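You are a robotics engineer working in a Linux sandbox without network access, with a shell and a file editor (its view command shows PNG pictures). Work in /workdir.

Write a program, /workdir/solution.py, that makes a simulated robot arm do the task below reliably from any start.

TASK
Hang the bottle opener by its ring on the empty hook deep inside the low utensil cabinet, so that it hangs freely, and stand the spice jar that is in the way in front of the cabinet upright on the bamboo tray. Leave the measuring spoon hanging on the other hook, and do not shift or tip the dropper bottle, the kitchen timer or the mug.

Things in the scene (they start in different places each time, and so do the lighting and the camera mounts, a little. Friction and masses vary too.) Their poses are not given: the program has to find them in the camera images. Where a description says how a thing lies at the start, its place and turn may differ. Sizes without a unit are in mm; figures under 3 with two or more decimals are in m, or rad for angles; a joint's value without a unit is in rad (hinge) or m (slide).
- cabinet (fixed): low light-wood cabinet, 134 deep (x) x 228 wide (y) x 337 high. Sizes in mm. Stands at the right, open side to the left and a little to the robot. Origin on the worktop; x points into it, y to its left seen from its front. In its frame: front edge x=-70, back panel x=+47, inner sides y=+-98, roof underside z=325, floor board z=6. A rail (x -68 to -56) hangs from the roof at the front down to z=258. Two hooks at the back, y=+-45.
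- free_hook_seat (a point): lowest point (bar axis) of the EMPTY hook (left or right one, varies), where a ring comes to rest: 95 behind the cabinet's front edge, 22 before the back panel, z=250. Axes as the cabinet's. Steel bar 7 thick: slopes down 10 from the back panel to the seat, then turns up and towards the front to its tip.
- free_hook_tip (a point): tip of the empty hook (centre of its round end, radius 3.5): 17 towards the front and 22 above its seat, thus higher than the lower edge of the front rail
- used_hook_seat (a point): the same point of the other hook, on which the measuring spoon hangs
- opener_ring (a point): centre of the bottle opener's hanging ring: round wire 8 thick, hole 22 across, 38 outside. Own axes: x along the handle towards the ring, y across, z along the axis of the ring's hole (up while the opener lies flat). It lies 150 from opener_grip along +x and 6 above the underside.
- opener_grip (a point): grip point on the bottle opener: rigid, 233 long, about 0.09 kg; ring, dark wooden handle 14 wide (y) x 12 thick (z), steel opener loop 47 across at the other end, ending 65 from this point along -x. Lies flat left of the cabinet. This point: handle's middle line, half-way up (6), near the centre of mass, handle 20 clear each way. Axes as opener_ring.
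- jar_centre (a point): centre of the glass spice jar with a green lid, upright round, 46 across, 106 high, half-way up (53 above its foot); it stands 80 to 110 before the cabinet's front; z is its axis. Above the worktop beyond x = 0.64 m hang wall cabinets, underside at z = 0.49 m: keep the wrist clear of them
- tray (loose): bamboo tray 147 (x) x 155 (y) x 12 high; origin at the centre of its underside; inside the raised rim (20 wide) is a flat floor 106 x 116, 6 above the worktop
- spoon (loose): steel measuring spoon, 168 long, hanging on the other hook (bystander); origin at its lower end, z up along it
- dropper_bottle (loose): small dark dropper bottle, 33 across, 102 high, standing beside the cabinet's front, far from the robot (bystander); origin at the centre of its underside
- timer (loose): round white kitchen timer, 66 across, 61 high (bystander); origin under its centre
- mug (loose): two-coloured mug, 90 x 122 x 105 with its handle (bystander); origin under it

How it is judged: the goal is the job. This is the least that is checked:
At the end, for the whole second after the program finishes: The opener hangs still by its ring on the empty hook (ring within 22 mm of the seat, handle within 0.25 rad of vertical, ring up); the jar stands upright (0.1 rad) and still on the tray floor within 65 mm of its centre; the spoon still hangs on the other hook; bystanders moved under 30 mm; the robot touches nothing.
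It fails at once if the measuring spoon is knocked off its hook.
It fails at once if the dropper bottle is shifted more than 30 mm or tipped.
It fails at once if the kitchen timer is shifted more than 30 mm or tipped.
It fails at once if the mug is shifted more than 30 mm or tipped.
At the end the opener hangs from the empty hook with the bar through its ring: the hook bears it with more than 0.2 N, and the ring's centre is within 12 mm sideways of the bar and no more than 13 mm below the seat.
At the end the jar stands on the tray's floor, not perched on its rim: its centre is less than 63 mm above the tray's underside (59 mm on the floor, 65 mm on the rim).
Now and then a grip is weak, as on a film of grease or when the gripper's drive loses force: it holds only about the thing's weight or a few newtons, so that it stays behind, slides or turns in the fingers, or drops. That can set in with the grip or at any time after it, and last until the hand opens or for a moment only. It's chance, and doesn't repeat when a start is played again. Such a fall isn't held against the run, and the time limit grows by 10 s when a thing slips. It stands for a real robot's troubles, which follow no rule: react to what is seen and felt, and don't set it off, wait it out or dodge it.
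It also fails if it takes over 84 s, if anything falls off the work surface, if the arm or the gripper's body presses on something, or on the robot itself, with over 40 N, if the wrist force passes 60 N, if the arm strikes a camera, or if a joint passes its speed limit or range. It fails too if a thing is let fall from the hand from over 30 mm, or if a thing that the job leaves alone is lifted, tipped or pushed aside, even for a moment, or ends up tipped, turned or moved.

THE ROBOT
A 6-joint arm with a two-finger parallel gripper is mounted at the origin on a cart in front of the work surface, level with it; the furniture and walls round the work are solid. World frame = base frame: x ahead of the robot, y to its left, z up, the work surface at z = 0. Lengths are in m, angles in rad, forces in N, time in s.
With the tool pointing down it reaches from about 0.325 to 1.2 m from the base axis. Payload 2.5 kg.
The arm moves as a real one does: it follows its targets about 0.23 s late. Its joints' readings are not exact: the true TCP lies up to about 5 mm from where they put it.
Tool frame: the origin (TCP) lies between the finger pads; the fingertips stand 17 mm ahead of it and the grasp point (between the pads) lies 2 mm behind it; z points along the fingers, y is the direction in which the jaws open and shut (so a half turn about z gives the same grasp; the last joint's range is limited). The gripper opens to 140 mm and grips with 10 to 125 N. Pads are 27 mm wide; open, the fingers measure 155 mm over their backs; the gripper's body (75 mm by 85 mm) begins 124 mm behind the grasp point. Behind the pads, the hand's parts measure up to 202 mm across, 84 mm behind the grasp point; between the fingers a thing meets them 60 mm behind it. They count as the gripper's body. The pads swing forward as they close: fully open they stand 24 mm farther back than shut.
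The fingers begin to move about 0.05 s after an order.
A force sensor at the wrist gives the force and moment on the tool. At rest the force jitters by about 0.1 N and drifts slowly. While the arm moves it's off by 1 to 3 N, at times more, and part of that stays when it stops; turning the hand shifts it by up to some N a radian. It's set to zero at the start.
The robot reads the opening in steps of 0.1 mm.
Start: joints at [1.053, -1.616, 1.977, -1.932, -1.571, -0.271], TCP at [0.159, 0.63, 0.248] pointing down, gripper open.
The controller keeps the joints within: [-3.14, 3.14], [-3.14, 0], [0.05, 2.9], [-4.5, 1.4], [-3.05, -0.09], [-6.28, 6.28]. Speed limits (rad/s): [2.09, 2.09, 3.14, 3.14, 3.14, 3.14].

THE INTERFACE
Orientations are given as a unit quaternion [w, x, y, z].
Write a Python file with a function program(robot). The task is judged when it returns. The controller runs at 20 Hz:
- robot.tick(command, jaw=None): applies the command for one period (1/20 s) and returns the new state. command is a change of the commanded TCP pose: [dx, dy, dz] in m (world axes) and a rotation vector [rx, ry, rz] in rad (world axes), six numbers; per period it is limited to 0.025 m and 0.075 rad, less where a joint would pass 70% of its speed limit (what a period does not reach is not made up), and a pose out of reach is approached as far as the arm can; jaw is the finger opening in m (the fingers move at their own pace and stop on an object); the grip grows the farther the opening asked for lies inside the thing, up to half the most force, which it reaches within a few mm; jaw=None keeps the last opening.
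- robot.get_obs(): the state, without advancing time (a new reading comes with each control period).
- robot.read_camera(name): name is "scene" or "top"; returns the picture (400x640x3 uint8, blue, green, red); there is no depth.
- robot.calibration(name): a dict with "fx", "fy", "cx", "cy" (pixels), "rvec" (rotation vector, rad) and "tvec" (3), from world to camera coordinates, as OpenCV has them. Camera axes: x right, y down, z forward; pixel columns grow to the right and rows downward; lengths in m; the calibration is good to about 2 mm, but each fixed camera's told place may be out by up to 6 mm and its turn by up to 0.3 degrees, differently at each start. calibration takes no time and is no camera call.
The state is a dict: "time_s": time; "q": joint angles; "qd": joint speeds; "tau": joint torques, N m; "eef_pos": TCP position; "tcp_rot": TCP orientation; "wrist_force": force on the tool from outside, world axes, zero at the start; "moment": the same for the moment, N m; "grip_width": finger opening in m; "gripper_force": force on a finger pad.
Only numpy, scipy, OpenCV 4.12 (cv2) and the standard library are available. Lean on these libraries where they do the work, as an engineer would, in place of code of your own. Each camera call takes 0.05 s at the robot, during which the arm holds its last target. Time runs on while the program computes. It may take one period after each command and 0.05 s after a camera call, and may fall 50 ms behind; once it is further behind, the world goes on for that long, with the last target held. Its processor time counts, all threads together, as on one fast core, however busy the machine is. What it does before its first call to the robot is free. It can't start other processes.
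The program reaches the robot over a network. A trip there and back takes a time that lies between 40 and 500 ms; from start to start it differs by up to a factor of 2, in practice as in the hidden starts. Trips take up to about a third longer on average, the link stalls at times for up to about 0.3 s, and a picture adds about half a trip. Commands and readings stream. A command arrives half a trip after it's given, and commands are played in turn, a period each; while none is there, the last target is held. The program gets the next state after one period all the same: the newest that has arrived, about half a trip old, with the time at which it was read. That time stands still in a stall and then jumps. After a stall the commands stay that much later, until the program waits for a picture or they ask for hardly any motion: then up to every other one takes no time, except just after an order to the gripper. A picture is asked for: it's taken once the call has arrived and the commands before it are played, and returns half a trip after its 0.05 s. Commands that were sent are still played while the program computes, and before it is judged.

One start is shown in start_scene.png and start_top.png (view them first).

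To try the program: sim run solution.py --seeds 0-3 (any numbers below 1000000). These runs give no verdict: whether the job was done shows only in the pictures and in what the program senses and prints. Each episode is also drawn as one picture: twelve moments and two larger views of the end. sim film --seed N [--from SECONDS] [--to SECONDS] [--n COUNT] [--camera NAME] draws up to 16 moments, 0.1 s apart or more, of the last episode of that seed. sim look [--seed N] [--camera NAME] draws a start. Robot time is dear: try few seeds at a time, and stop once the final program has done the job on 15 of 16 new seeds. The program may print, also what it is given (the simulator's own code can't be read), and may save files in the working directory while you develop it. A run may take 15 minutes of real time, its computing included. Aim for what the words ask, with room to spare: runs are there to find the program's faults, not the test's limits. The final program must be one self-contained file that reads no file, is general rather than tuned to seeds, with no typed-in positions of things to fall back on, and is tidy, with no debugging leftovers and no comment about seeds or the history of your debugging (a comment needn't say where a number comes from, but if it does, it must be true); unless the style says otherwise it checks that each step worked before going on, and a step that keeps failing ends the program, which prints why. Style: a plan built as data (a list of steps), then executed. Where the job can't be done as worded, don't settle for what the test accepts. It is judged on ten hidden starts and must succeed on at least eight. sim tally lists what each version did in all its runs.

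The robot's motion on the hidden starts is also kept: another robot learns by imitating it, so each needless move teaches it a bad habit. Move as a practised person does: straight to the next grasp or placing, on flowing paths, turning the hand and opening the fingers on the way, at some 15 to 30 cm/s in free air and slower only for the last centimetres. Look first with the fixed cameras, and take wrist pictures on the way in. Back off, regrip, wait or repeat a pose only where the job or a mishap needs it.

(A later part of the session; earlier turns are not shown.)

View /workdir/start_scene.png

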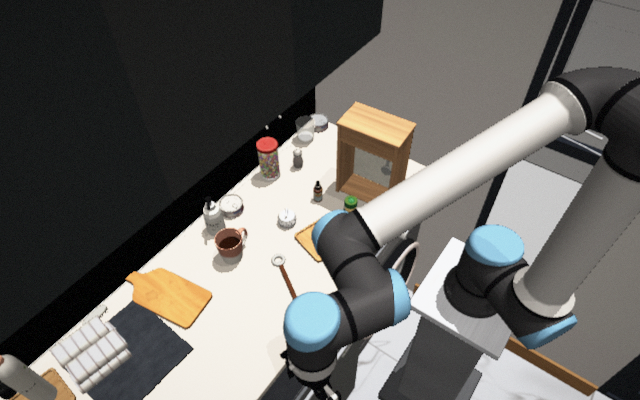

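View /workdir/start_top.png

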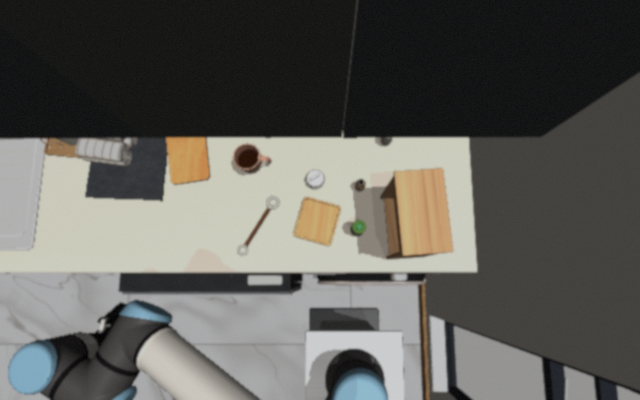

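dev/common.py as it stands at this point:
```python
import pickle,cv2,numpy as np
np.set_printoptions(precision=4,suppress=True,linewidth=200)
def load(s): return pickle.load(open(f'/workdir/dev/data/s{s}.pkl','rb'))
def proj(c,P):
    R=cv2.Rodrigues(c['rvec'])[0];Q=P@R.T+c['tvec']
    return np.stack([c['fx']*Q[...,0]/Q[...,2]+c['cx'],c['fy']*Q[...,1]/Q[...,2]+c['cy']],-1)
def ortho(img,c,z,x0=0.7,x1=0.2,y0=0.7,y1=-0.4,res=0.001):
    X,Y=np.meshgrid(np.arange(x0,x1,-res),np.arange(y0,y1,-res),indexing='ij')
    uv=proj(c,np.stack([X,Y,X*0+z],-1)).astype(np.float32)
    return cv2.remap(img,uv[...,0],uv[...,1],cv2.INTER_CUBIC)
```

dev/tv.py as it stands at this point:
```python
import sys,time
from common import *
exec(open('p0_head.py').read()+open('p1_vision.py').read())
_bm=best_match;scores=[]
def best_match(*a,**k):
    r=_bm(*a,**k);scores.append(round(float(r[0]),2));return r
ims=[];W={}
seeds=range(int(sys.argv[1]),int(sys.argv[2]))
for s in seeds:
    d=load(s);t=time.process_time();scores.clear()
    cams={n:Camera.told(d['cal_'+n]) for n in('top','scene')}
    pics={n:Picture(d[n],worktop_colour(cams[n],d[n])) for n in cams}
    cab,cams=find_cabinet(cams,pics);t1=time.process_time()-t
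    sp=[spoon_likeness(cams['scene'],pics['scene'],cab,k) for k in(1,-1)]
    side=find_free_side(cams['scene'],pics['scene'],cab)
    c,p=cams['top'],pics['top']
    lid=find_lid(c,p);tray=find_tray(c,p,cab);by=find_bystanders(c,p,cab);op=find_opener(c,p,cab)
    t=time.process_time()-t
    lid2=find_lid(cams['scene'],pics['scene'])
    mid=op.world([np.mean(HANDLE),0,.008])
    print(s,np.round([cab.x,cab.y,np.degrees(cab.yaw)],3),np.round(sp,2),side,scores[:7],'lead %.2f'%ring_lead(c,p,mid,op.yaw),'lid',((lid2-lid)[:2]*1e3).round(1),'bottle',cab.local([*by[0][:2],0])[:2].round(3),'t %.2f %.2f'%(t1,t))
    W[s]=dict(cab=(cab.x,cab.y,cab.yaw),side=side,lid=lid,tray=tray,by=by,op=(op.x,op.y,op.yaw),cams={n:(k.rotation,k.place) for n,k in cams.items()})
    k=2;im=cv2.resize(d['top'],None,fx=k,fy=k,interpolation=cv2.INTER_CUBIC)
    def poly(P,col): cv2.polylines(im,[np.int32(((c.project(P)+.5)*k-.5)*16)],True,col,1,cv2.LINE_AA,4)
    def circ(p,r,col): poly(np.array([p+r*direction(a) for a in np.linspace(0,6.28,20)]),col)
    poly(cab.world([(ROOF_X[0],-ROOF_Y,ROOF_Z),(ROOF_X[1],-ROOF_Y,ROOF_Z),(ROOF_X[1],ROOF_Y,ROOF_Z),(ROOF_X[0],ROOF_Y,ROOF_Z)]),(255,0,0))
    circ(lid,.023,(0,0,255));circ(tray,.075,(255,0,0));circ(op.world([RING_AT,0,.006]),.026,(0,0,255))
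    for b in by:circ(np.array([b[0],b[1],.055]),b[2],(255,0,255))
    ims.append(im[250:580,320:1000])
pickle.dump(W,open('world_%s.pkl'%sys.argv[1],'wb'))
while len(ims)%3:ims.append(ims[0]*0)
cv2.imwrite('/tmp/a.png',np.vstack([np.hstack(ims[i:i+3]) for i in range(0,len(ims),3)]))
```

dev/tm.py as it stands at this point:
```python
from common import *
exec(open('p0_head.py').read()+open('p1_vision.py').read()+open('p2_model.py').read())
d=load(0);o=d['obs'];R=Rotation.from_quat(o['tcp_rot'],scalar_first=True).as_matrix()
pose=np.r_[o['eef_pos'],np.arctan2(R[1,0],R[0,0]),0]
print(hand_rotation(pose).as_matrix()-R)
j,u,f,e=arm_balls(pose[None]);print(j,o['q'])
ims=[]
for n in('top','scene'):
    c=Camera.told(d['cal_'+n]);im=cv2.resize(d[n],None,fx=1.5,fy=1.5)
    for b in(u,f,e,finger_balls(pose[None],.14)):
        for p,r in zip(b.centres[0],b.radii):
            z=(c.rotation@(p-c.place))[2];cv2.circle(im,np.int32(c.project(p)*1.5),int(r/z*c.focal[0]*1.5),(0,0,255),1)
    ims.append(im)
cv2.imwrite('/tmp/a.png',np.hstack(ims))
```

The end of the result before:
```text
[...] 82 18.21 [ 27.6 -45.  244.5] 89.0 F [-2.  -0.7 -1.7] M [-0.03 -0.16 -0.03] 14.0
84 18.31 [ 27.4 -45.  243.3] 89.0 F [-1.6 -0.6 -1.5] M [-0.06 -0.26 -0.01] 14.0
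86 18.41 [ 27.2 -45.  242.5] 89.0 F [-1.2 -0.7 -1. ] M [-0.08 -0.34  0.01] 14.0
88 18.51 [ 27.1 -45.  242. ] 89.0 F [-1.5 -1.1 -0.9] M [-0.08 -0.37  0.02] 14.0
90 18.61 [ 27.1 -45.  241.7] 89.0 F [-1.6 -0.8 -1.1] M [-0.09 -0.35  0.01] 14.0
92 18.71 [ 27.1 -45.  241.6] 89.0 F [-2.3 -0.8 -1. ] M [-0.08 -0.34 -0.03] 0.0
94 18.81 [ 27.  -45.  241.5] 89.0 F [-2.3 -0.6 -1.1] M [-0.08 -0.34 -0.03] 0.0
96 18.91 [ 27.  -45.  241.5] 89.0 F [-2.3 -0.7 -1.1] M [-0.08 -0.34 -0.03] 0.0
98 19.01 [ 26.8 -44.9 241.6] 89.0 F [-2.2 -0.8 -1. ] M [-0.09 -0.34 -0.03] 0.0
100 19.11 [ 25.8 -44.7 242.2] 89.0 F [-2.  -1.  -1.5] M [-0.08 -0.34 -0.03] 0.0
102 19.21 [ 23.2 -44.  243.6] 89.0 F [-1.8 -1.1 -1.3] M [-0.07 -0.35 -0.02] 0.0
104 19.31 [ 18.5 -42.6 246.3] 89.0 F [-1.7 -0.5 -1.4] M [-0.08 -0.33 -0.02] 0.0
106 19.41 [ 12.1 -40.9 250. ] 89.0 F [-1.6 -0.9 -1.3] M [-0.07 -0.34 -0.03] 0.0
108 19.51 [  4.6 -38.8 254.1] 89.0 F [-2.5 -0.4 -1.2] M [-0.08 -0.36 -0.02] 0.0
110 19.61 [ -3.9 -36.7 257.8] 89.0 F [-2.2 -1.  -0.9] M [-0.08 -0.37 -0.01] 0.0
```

```bash
cd /workdir; (for s in $(seq 100 147); do for c in scene top; do p=$(sim look --seed $s --camera $c | sed 's/picture: //'); mv $p dev/looks/s${s}_$c.png; done; done) ; cd dev; cat > mk.py <<'E'
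# approximate calibration for `sim look` pictures: align their fixed background to a captured start
from common import *
ref=load(0)
def feat(i):
    g=np.log(cv2.GaussianBlur(i.astype(np.float32).mean(2),(0,0),1.5)+20);return cv2.GaussianBlur(np.hypot(*np.gradient(g)),(0,0),1.5)
for s in range(100,148):
    d={'obs':ref['obs']}
    for n in('top','scene'):
        im=cv2.imread(f'looks/s{s}_{n}.png');a,b=feat(ref[n]),feat(im)
        if n=='top': pts=[(120,150,0),(70,250,0),(470,150,0),(400,280,0),(190,170,0),(260,280,0),(450,268,0)]
        else: pts=[(268,160,.05),(215,210,.04),(170,298,0),(90,350,0),(310,125,.03),(440,290,0),(305,100,.05)]
        c=ref['cal_'+n];R=cv2.Rodrigues(c['rvec'])[0];C=-R.T@c['tvec'];P=[];U=[]
        for u,v,z in pts:
            r=cv2.matchTemplate(b[v-38:v+38,u-38:u+38],a[v-20:v+20,u-20:u+20],cv2.TM_CCOEFF_NORMED);l=cv2.minMaxLoc(r)[3]
            P.append(R.T@[(u-c['cx'])/c['fx'],(v-c['cy'])/c['fy'],1]);U.append((u+l[0]-18,v+l[1]-18))
        P=np.array(P);P=C+P*((np.array(pts)[:,2]-C[2])/P[:,2])[:,None];U=np.array(U)
        from scipy.optimize import least_squares
        def cal(x):
            R2=cv2.Rodrigues(x[:3]*.02)[0]@R;return dict(c,rvec=cv2.Rodrigues(R2)[0].ravel(),tvec=-R2@(C+x[3:]*.012))
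        x=least_squares(lambda x:np.r_[(proj(cal(x),P)-U).ravel(),x],np.zeros(6),loss='soft_l1').x
        d[n]=im;d['cal_'+n]=cal(x)
    pickle.dump(d,open(f'data/s{s}.pkl','wb'))
E
python3 mk.py; sed -i 's/^    lid2=find_lid.*/    lid2=lid/; s/^    k=2;im/    k=1.5;im/; s/ims.append(im\[250:580,320:1000\])/ims.append(im[195:425,240:745])/; s/len(ims)%3/len(ims)%4/; s/ims\[i:i+3\]) for i in range(0,len(ims),3)/ims[i:i+4]) for i in range(0,len(ims),4)/' tv.py
sed -i "s/'lid',((lid2-lid)\[:2\]\*1e3).round(1),/'gap %.3f'%np.linalg.norm(op.world([0,0,0])-tray),/" tv.py
OMP_NUM_THREADS=1 python3 tv.py 100 124; cp /tmp/a.png /tmp/a1.png; OMP_NUM_THREADS=1 python3 tv.py 124 148
```

View /tmp/a1.png

View /tmp/a.png

```text
100 [  0.565  -0.242 -85.11 ] [0.16 0.84] 1 [0.79, 0.12, 0.76, 0.43, 0.03, 0.02, 0.02] lead 0.29 gap 0.218 bottle [-0.098  0.143] t 0.18 0.36
101 [  0.545  -0.281 -71.245] [0.85 0.1 ] -1 [0.82, 0.15, 0.82, 0.51, 0.1, 0.01, 0.02] lead 0.22 gap 0.298 bottle [-0.131  0.14 ] t 0.18 0.35
102 [  0.528  -0.276 -80.58 ] [0.93 0.11] -1 [0.75, 0.13, 0.81, 0.45, 0.05, 0.03, 0.02] lead 0.51 gap 0.220 bottle [-0.132  0.156] t 0.17 0.34
103 [  0.558  -0.254 -57.241] [0.3  0.93] 1 [0.8, 0.15, 0.8, 0.6, 0.1, 0.02, 0.02] lead 0.19 gap 0.308 bottle [-0.141  0.154] t 0.17 0.34
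104 [  0.52   -0.256 -74.151] [0.41 0.93] 1 [0.8, 0.15, 0.81, 0.57, 0.09, 0.01, 0.02] lead 0.35 gap 0.299 bottle [-0.128  0.152] t 0.16 0.34
105 [  0.51   -0.275 -68.87 ] [0.95 0.22] -1 [0.73, 0.15, 0.8, 0.63, 0.1, 0.01, 0.02] lead 0.19 gap 0.364 bottle [-0.116  0.154] t 0.16 0.33
106 [  0.559  -0.238 -67.937] [0.32 0.92] 1 [0.66, 0.14, 0.82, 0.45, 0.1, 0.02, 0.01] lead 0.06 gap 0.230 bottle [-0.132  0.136] t 0.17 0.33
107 [  0.49  -0.24 -81.17] [0.8 0.4] -1 [0.84, 0.14, 0.8, 0.61, 0.11, 0.01, 0.02] lead 0.29 gap 0.160 bottle [-0.091  0.146] t 0.16 0.33
108 [  0.565  -0.179 -87.795] [0.89 0.37] -1 [0.77, 0.15, 0.82, 0.57, 0.09, 0.02, 0.02] lead 0.16 gap 0.203 bottle [-0.106  0.135] t 0.16 0.34
109 [  0.564  -0.241 -59.512] [0.17 0.93] 1 [0.68, 0.15, 0.82, 0.6, 0.1, 0.01, 0.02] lead 0.31 gap 0.252 bottle [-0.143  0.153] t 0.16 0.33
110 [  0.541  -0.186 -77.368] [0.29 0.3 ] 1 [0.67, 0.14, 0.82, 0.52, 0.1, 0.01, 0.02] lead 0.13 gap 0.203 bottle [-0.096  0.147] t 0.16 0.33
111 [  0.503  -0.221 -68.758] [0.44 0.96] 1 [0.65, 0.14, 0.83, 0.46, 0.1, 0.01, 0.01] lead 0.09 gap 0.357 bottle [-0.113  0.165] t 0.16 0.32
112 [  0.535  -0.224 -85.449] [0.08 0.88] 1 [0.76, 0.15, 0.82, 0.54, 0.1, 0.02, 0.02] lead 0.14 gap 0.214 bottle [-0.125  0.143] t 0.17 0.34
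113 [  0.523  -0.241 -64.247] [0.92 0.38] -1 [0.93, 0.14, 0.79, 0.55, 0.05, 0.01, 0.02] lead 0.20 gap 0.297 bottle [-0.13   0.166] t 0.17 0.33
114 [  0.56   -0.205 -70.653] [0.17 0.9 ] 1 [0.87, 0.16, 0.81, 0.58, 0.11, 0.02, 0.02] lead 0.18 gap 0.371 bottle [-0.097  0.149] t 0.18 0.34
115 [  0.487  -0.26  -81.106] [0.94 0.3 ] -1 [0.86, 0.14, 0.76, 0.6, 0.12, 0.01, 0.02] lead 0.31 gap 0.294 bottle [-0.121  0.158] t 0.18 0.36
116 [  0.54   -0.216 -53.44 ] [0.93 0.38] -1 [0.78, 0.13, 0.8, 0.46, 0.04, 0.01, 0.02] lead 0.29 gap 0.297 bottle [-0.11   0.147] t 0.18 0.37
117 [  0.56   -0.271 -62.751] [0.94 0.12] -1 [0.8, 0.14, 0.82, 0.47, 0.08, 0.01, 0.02] lead 0.08 gap 0.288 bottle [-0.133  0.158] t 0.22 0.41
118 [  0.536  -0.267 -76.538] [0.93 0.25] -1 [0.85, 0.15, 0.82, 0.59, 0.11, 0.01, 0.02] lead 0.21 gap 0.311 bottle [-0.097  0.155] t 0.18 0.37
119 [  0.53   -0.242 -79.346] [0.52 0.92] 1 [0.87, 0.15, 0.82, 0.58, 0.1, 0.0, 0.02] lead 0.25 gap 0.208 bottle [-0.141  0.147] t 0.17 0.36
120 [  0.533  -0.244 -67.059] [0.21 0.93] 1 [0.8, 0.16, 0.81, 0.6, 0.12, 0.02, 0.02] lead 0.22 gap 0.208 bottle [-0.135  0.152] t 0.18 0.37
121 [  0.519  -0.228 -60.94 ] [0.94 0.15] -1 [0.76, 0.12, 0.79, 0.44, 0.03, 0.01, 0.02] lead 0.07 gap 0.152 bottle [-0.123  0.157] t 0.18 0.37
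122 [  0.511  -0.252 -75.839] [0.3  0.92] 1 [0.84, 0.11, 0.79, 0.42, 0.03, 0.01, 0.02] lead 0.24 gap 0.269 bottle [-0.117  0.142] t 0.18 0.37
123 [  0.514  -0.209 -91.151] [0.51 0.51] 1 [0.57, 0.13, 0.81, 0.55, 0.1, 0.02, 0.02] lead 0.13 gap 0.278 bottle [-0.128  0.147] t 0.20 0.39
124 [  0.486  -0.219 -82.987] [0.23 0.94] 1 [0.83, 0.15, 0.81, 0.6, 0.1, 0.01, 0.03] lead 0.16 gap 0.294 bottle [-0.126  0.147] t 0.22 0.40
125 [  0.536  -0.232 -80.847] [0.45 0.35] 1 [0.9, 0.12, 0.74, 0.49, 0.03, 0.03, 0.02] lead 0.45 gap 0.179 bottle [-0.135  0.143] t 0.20 0.39
126 [  0.521  -0.218 -64.428] [0.31 0.92] 1 [0.78, 0.15, 0.83, 0.58, 0.11, 0.01, 0.02] lead 0.21 gap 0.353 bottle [-0.095  0.159] t 0.18 0.37
127 [  0.508  -0.22  -62.286] [0.36 0.95] 1 [0.8, 0.13, 0.81, 0.52, 0.05, 0.01, 0.02] lead 0.14 gap 0.414 bottle [-0.109  0.162] t 0.18 0.37
128 [  0.546  -0.228 -64.795] [0.27 0.91] 1 [0.89, 0.15, 0.81, 0.56, 0.09, 0.01, 0.02] lead 0.37 gap 0.163 bottle [-0.095  0.157] t 0.19 0.38
129 [  0.516  -0.17  -73.445] [0.92 0.13] -1 [0.75, 0.15, 0.83, 0.69, 0.1, 0.01, 0.02] lead 0.38 gap 0.188 bottle [-0.117  0.16 ] t 0.19 0.38
130 [  0.529  -0.16  -76.048] [0.15 0.79] 1 [0.83, 0.15, 0.82, 0.52, 0.11, 0.01, 0.02] lead 0.32 gap 0.245 bottle [-0.122  0.153] t 0.19 0.38
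131 [  0.571  -0.284 -65.011] [0.26 0.94] 1 [0.77, 0.15, 0.82, 0.63, 0.11, 0.01, 0.02] lead 0.30 gap 0.209 bottle [-0.147  0.149] t 0.19 0.38
132 [  0.488  -0.165 -77.766] [0.25 0.91] 1 [0.73, 0.13, 0.83, 0.46, 0.1, 0.01, 0.02] lead 0.10 gap 0.180 bottle [-0.116  0.152] t 0.19 0.38
133 [  0.571  -0.24  -76.105] [0.92 0.17] -1 [0.87, 0.09, 0.8, 0.49, 0.03, 0.01, 0.01] lead 0.18 gap 0.190 bottle [-0.107  0.148] t 0.19 0.38
134 [  0.558  -0.167 -49.795] [0.2  0.94] 1 [0.7, 0.11, 0.81, 0.34, 0.1, 0.01, 0.02] lead 0.04 gap 0.301 bottle [-0.139  0.151] t 0.18 0.37
135 [  0.534  -0.272 -74.069] [0.21 0.1 ] 1 [0.62, 0.12, 0.81, 0.42, 0.04, 0.01, 0.01] lead 0.11 gap 0.393 bottle [-0.126  0.142] t 0.17 0.36
136 [  0.513  -0.245 -75.316] [0.89 0.28] -1 [0.88, 0.11, 0.76, 0.6, 0.04, 0.01, 0.02] lead 0.25 gap 0.172 bottle [-0.095  0.144] t 0.17 0.35
137 [  0.535  -0.174 -75.051] [0.08 0.9 ] 1 [0.78, 0.15, 0.81, 0.6, 0.11, 0.01, 0.02] lead 0.28 gap 0.242 bottle [-0.096  0.146] t 0.17 0.35
138 [  0.558  -0.243 -49.859] [0.93 0.18] -1 [0.77, 0.11, 0.8, 0.43, 0.03, 0.01, 0.02] lead 0.29 gap 0.334 bottle [-0.098  0.148] t 0.17 0.35
139 [  0.531  -0.239 -83.952] [0.94 0.37] -1 [0.87, 0.14, 0.79, 0.48, 0.04, 0.01, 0.02] lead 0.26 gap 0.303 bottle [-0.1    0.149] t 0.18 0.36
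140 [  0.551  -0.255 -63.503] [0.21 0.91] 1 [0.83, 0.14, 0.83, 0.5, 0.1, 0.01, 0.02] lead 0.26 gap 0.374 bottle [-0.117  0.158] t 0.17 0.36
141 [  0.534  -0.105 -64.929] [0.7  0.27] -1 [0.8, 0.12, 0.84, 0.55, 0.09, 0.01, 0.01] lead 0.05 gap 0.248 bottle [-0.102  0.143] t 0.25 0.54
142 [  0.52   -0.182 -74.123] [0.18 0.89] 1 [0.86, 0.13, 0.81, 0.51, 0.04, 0.01, 0.02] lead 0.27 gap 0.319 bottle [-0.104  0.138] t 0.35 0.62
143 [  0.485  -0.297 -88.53 ] [0.91 0.36] -1 [0.84, 0.12, 0.8, 0.48, 0.04, 0.01, 0.02] lead 0.49 gap 0.292 bottle [-0.117  0.158] t 0.31 0.57
144 [  0.539  -0.181 -95.161] [0.89 0.2 ] -1 [0.78, 0.13, 0.76, 0.44, 0.04, 0.03, 0.02] lead 0.16 gap 0.274 bottle [-0.119  0.143] t 0.30 0.59
145 [  0.549  -0.208 -68.269] [0.87 0.16] -1 [0.76, 0.15, 0.8, 0.63, 0.11, 0.01, 0.02] lead 0.19 gap 0.200 bottle [-0.111  0.143] t 0.34 0.63
146 [  0.533  -0.304 -78.345] [0.94 0.16] -1 [0.9, 0.07, 0.8, 0.57, 0.03, 0.02, 0.02] lead 0.62 gap 0.185 bottle [-0.117  0.145] t 0.30 0.56
147 [  0.547  -0.281 -67.485] [0.08 0.93] 1 [0.83, 0.15, 0.81, 0.51, 0.1, 0.01, 0.02] lead 0.24 gap 0.336 bottle [-0.128  0.145] t 0.29 0.56
```

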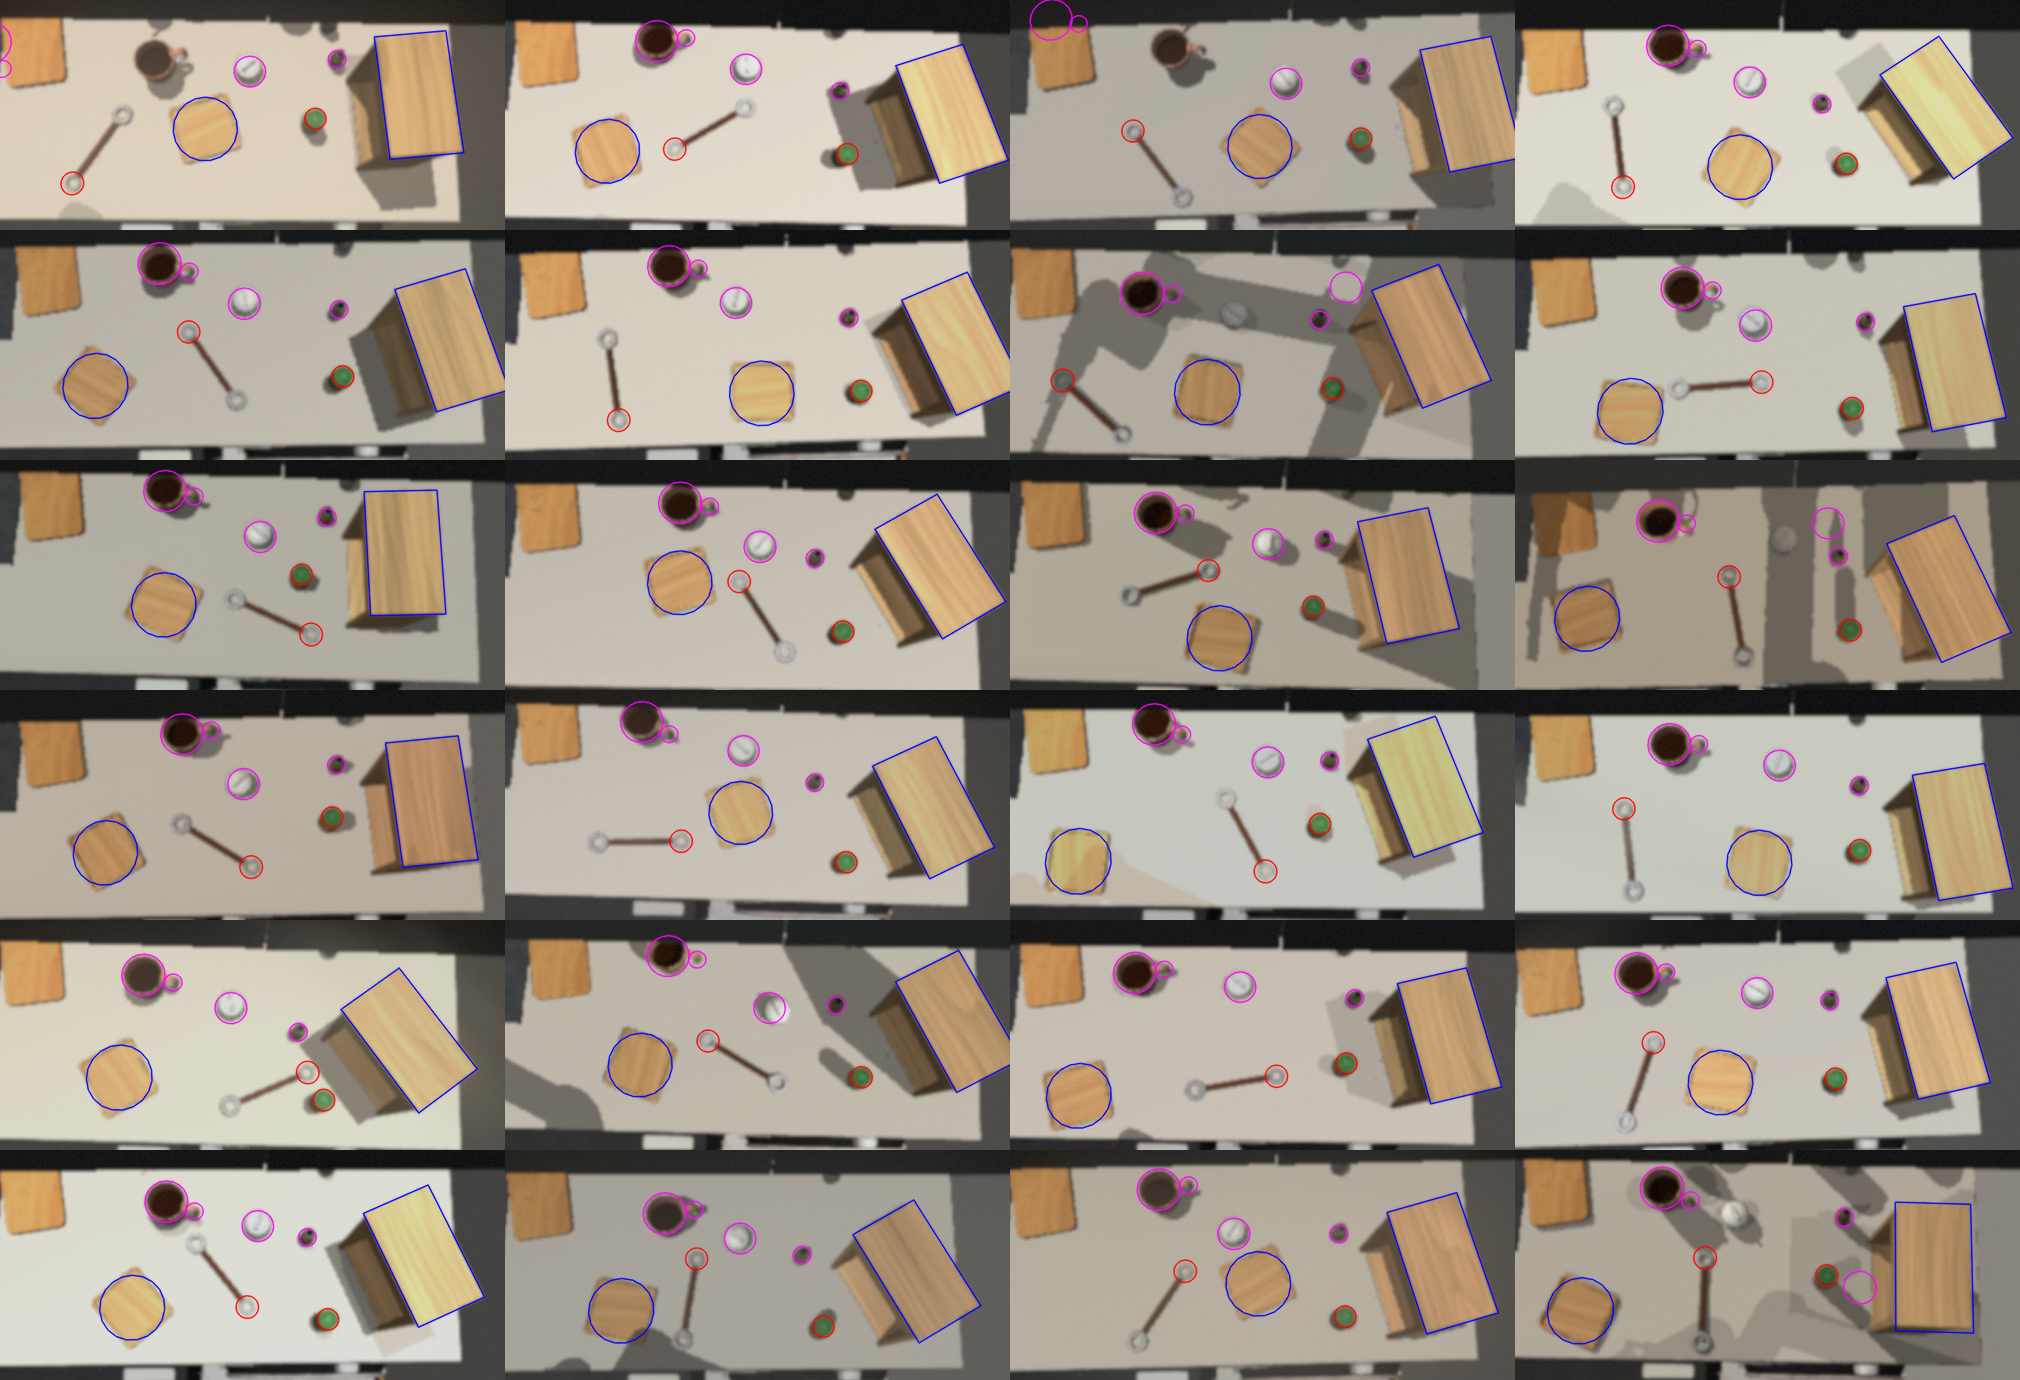

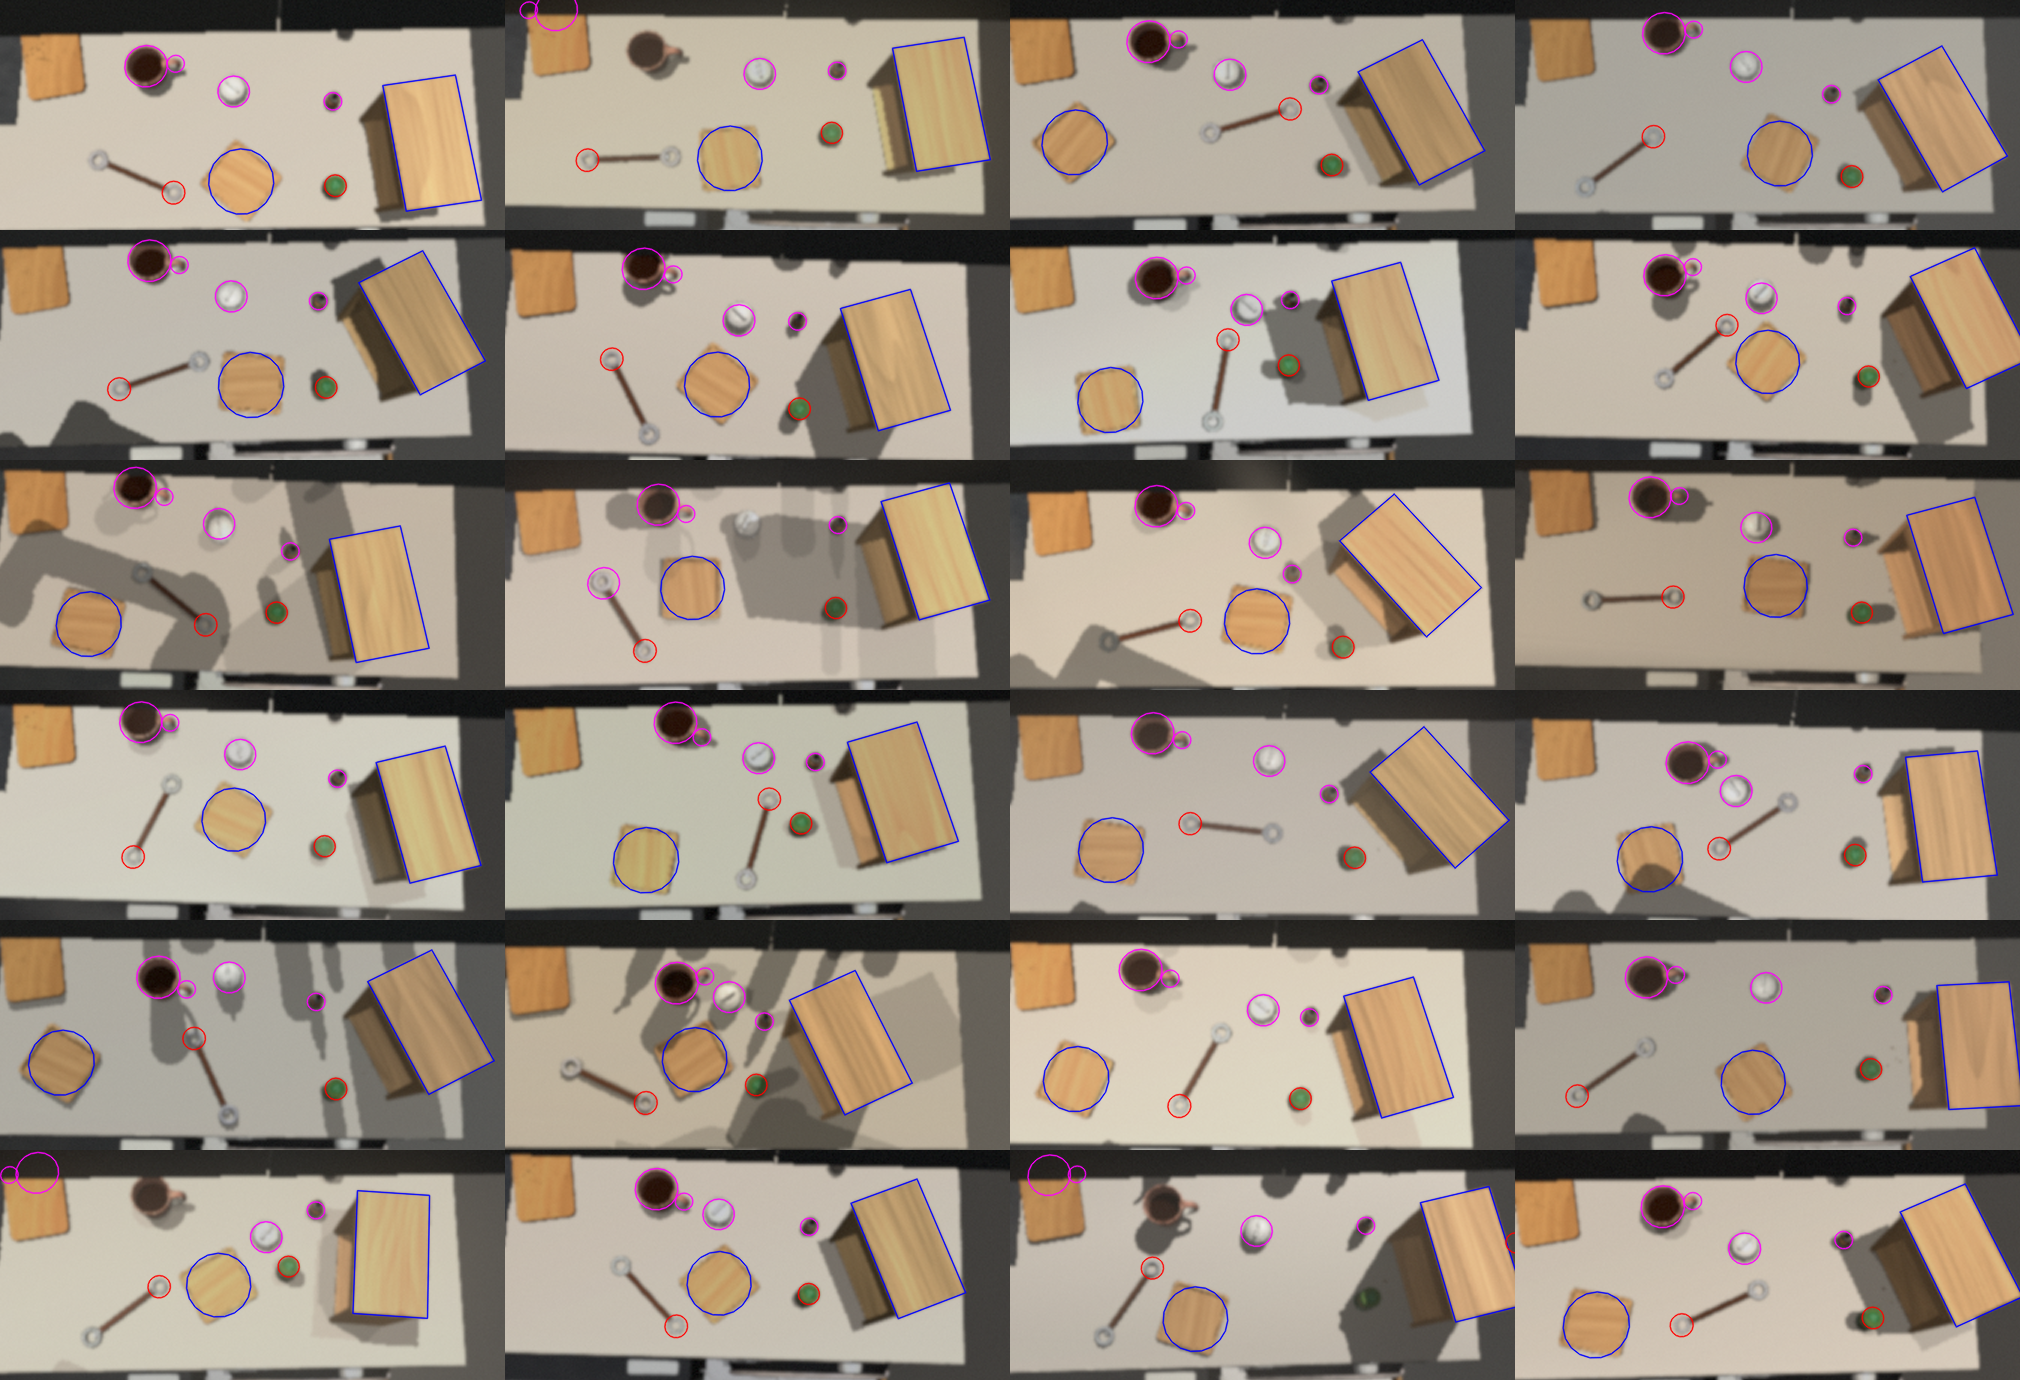

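```bash
cd /workdir/dev; cat > v2.py <<'E'
from common import *
exec(open('p0_head.py').read()+open('p1_vision.py').read())
W={};[W.update(pickle.load(open(f'world_{k}.pkl','rb'))) for k in(0,100,124)]
def cams(s):
    d=load(s);c={n:Camera.told(d['cal_'+n]) for n in('top','scene')}
    for n in c:c[n].rotation,c[n].place=W[s]['cams'][n]
    return d,c
if __name__=='__main__':
  ims=[]
  for s in(110,123,125,135,141,106,111,119,130,107,146,134):
    d,c=cams(s);cab=Frame(*W[s]['cab']);P=cab.world(grid(np.array([.024,0,.12]),-EZ,steps(.12,.0008),-EY,steps(.125,.0008)));ims.append(c['scene'].sample(d['scene'],P))
  cv2.imwrite('/tmp/a.png',np.vstack([np.hstack(ims[:6]),np.hstack(ims[6:])]))
  ims=[]
  for s in(106,111,117,121,134,141,132,135,110,123):
    d,c=cams(s);op=Frame(*W[s]['op']);P=op.world(grid(np.array([.052,0,.007]),-EY,steps(.04,.0005),EX,steps(.14,.0005)));ims.append(np.hstack([c[n].sample(d[n],P) for n in c]))
  cv2.imwrite('/tmp/b.png',np.vstack(ims))
E
python3 v2.py
```

View /tmp/a.png

View /tmp/b.png

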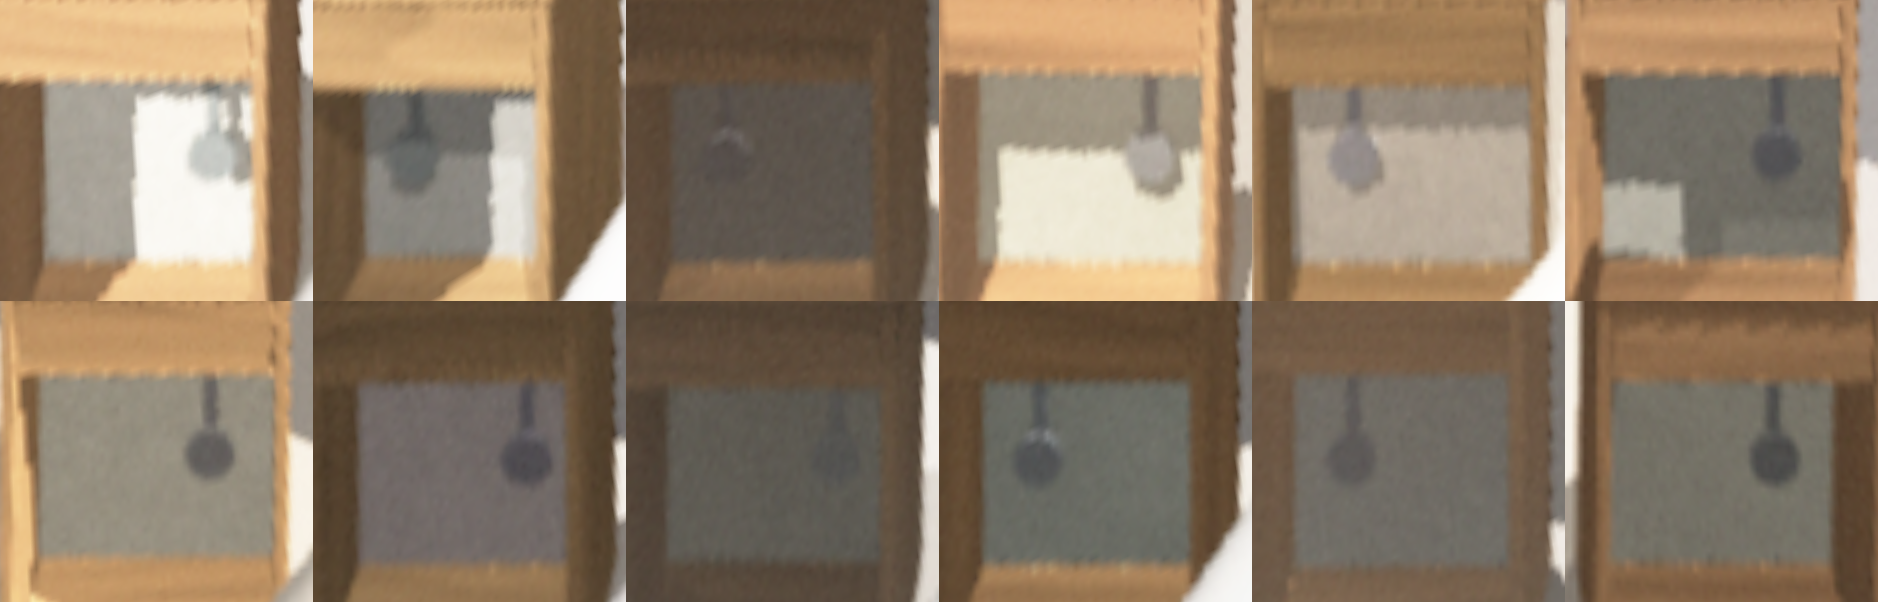

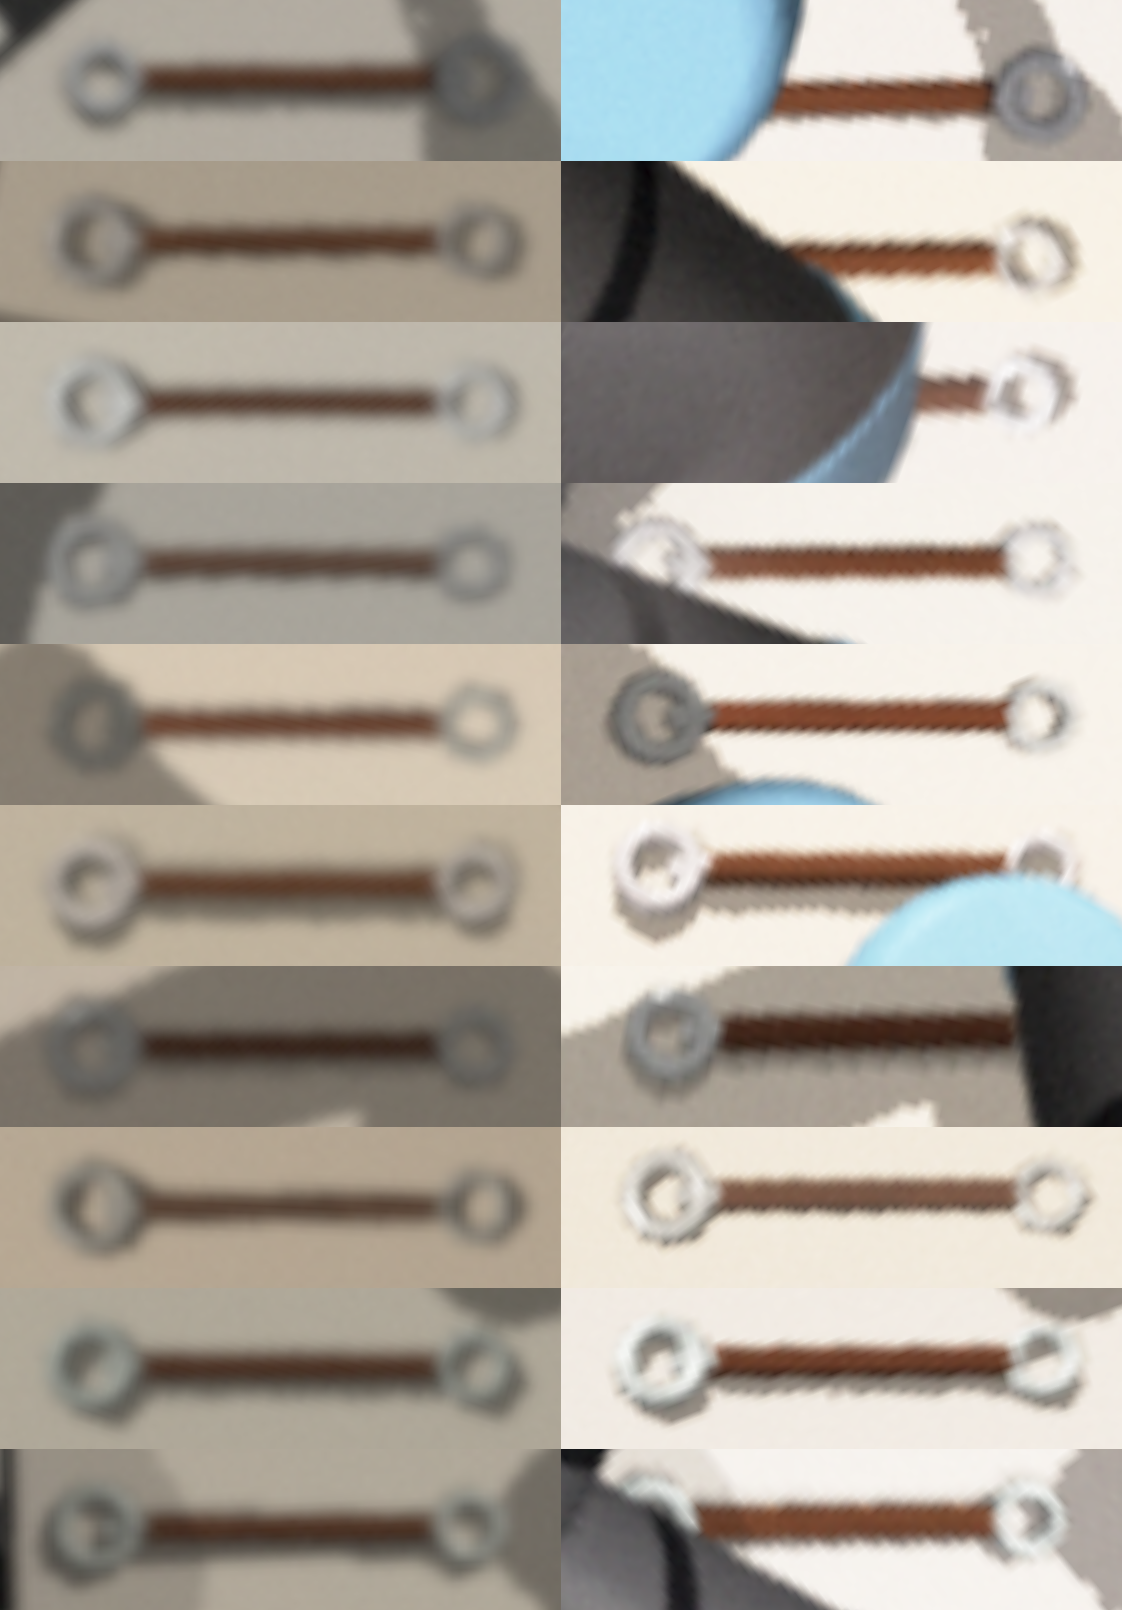

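```bash
cd /workdir/dev; cat > v3.py <<'E'
from v2 import *
def pic(d,c,n): return Picture(d[n],worktop_colour(c[n],d[n]))
def show(a,k): return np.uint8(np.clip(128+(a-np.median(a))*k,0,255))
if __name__=='__main__':
  ims=[]
  for s in(110,123,125,135,141,106,111,119,130,107,146,134):
    d,c=cams(s);cab=Frame(*W[s]['cab']);P=cab.world(grid(np.array([.024,0,.11]),-EZ,steps(.05,.0006),-EY,steps(.085,.0006)));ims.append(show(c['scene'].sample(pic(d,c,'scene').wood,P),1800))
  A=np.vstack([np.hstack(ims[:6]),np.hstack(ims[6:])])
  ims=[]
  for s in(106,111,117,121,134,141,132,135,110,123,6,11):
    d,c=cams(s);op=Frame(*W[s]['op']);P=op.world(grid(np.array([.052,0,.007]),-EY,steps(.04,.0005),EX,steps(.14,.0005)));ims.append(show(c['top'].sample(pic(d,c,'top').wood,P),1800))
  B=np.vstack([np.hstack(ims[i:i+3]) for i in range(0,12,3)])
  cv2.imwrite('/tmp/a.png',np.vstack([A[:,:B.shape[1]],B]))
E
python3 v3.py
```

View /tmp/a.png

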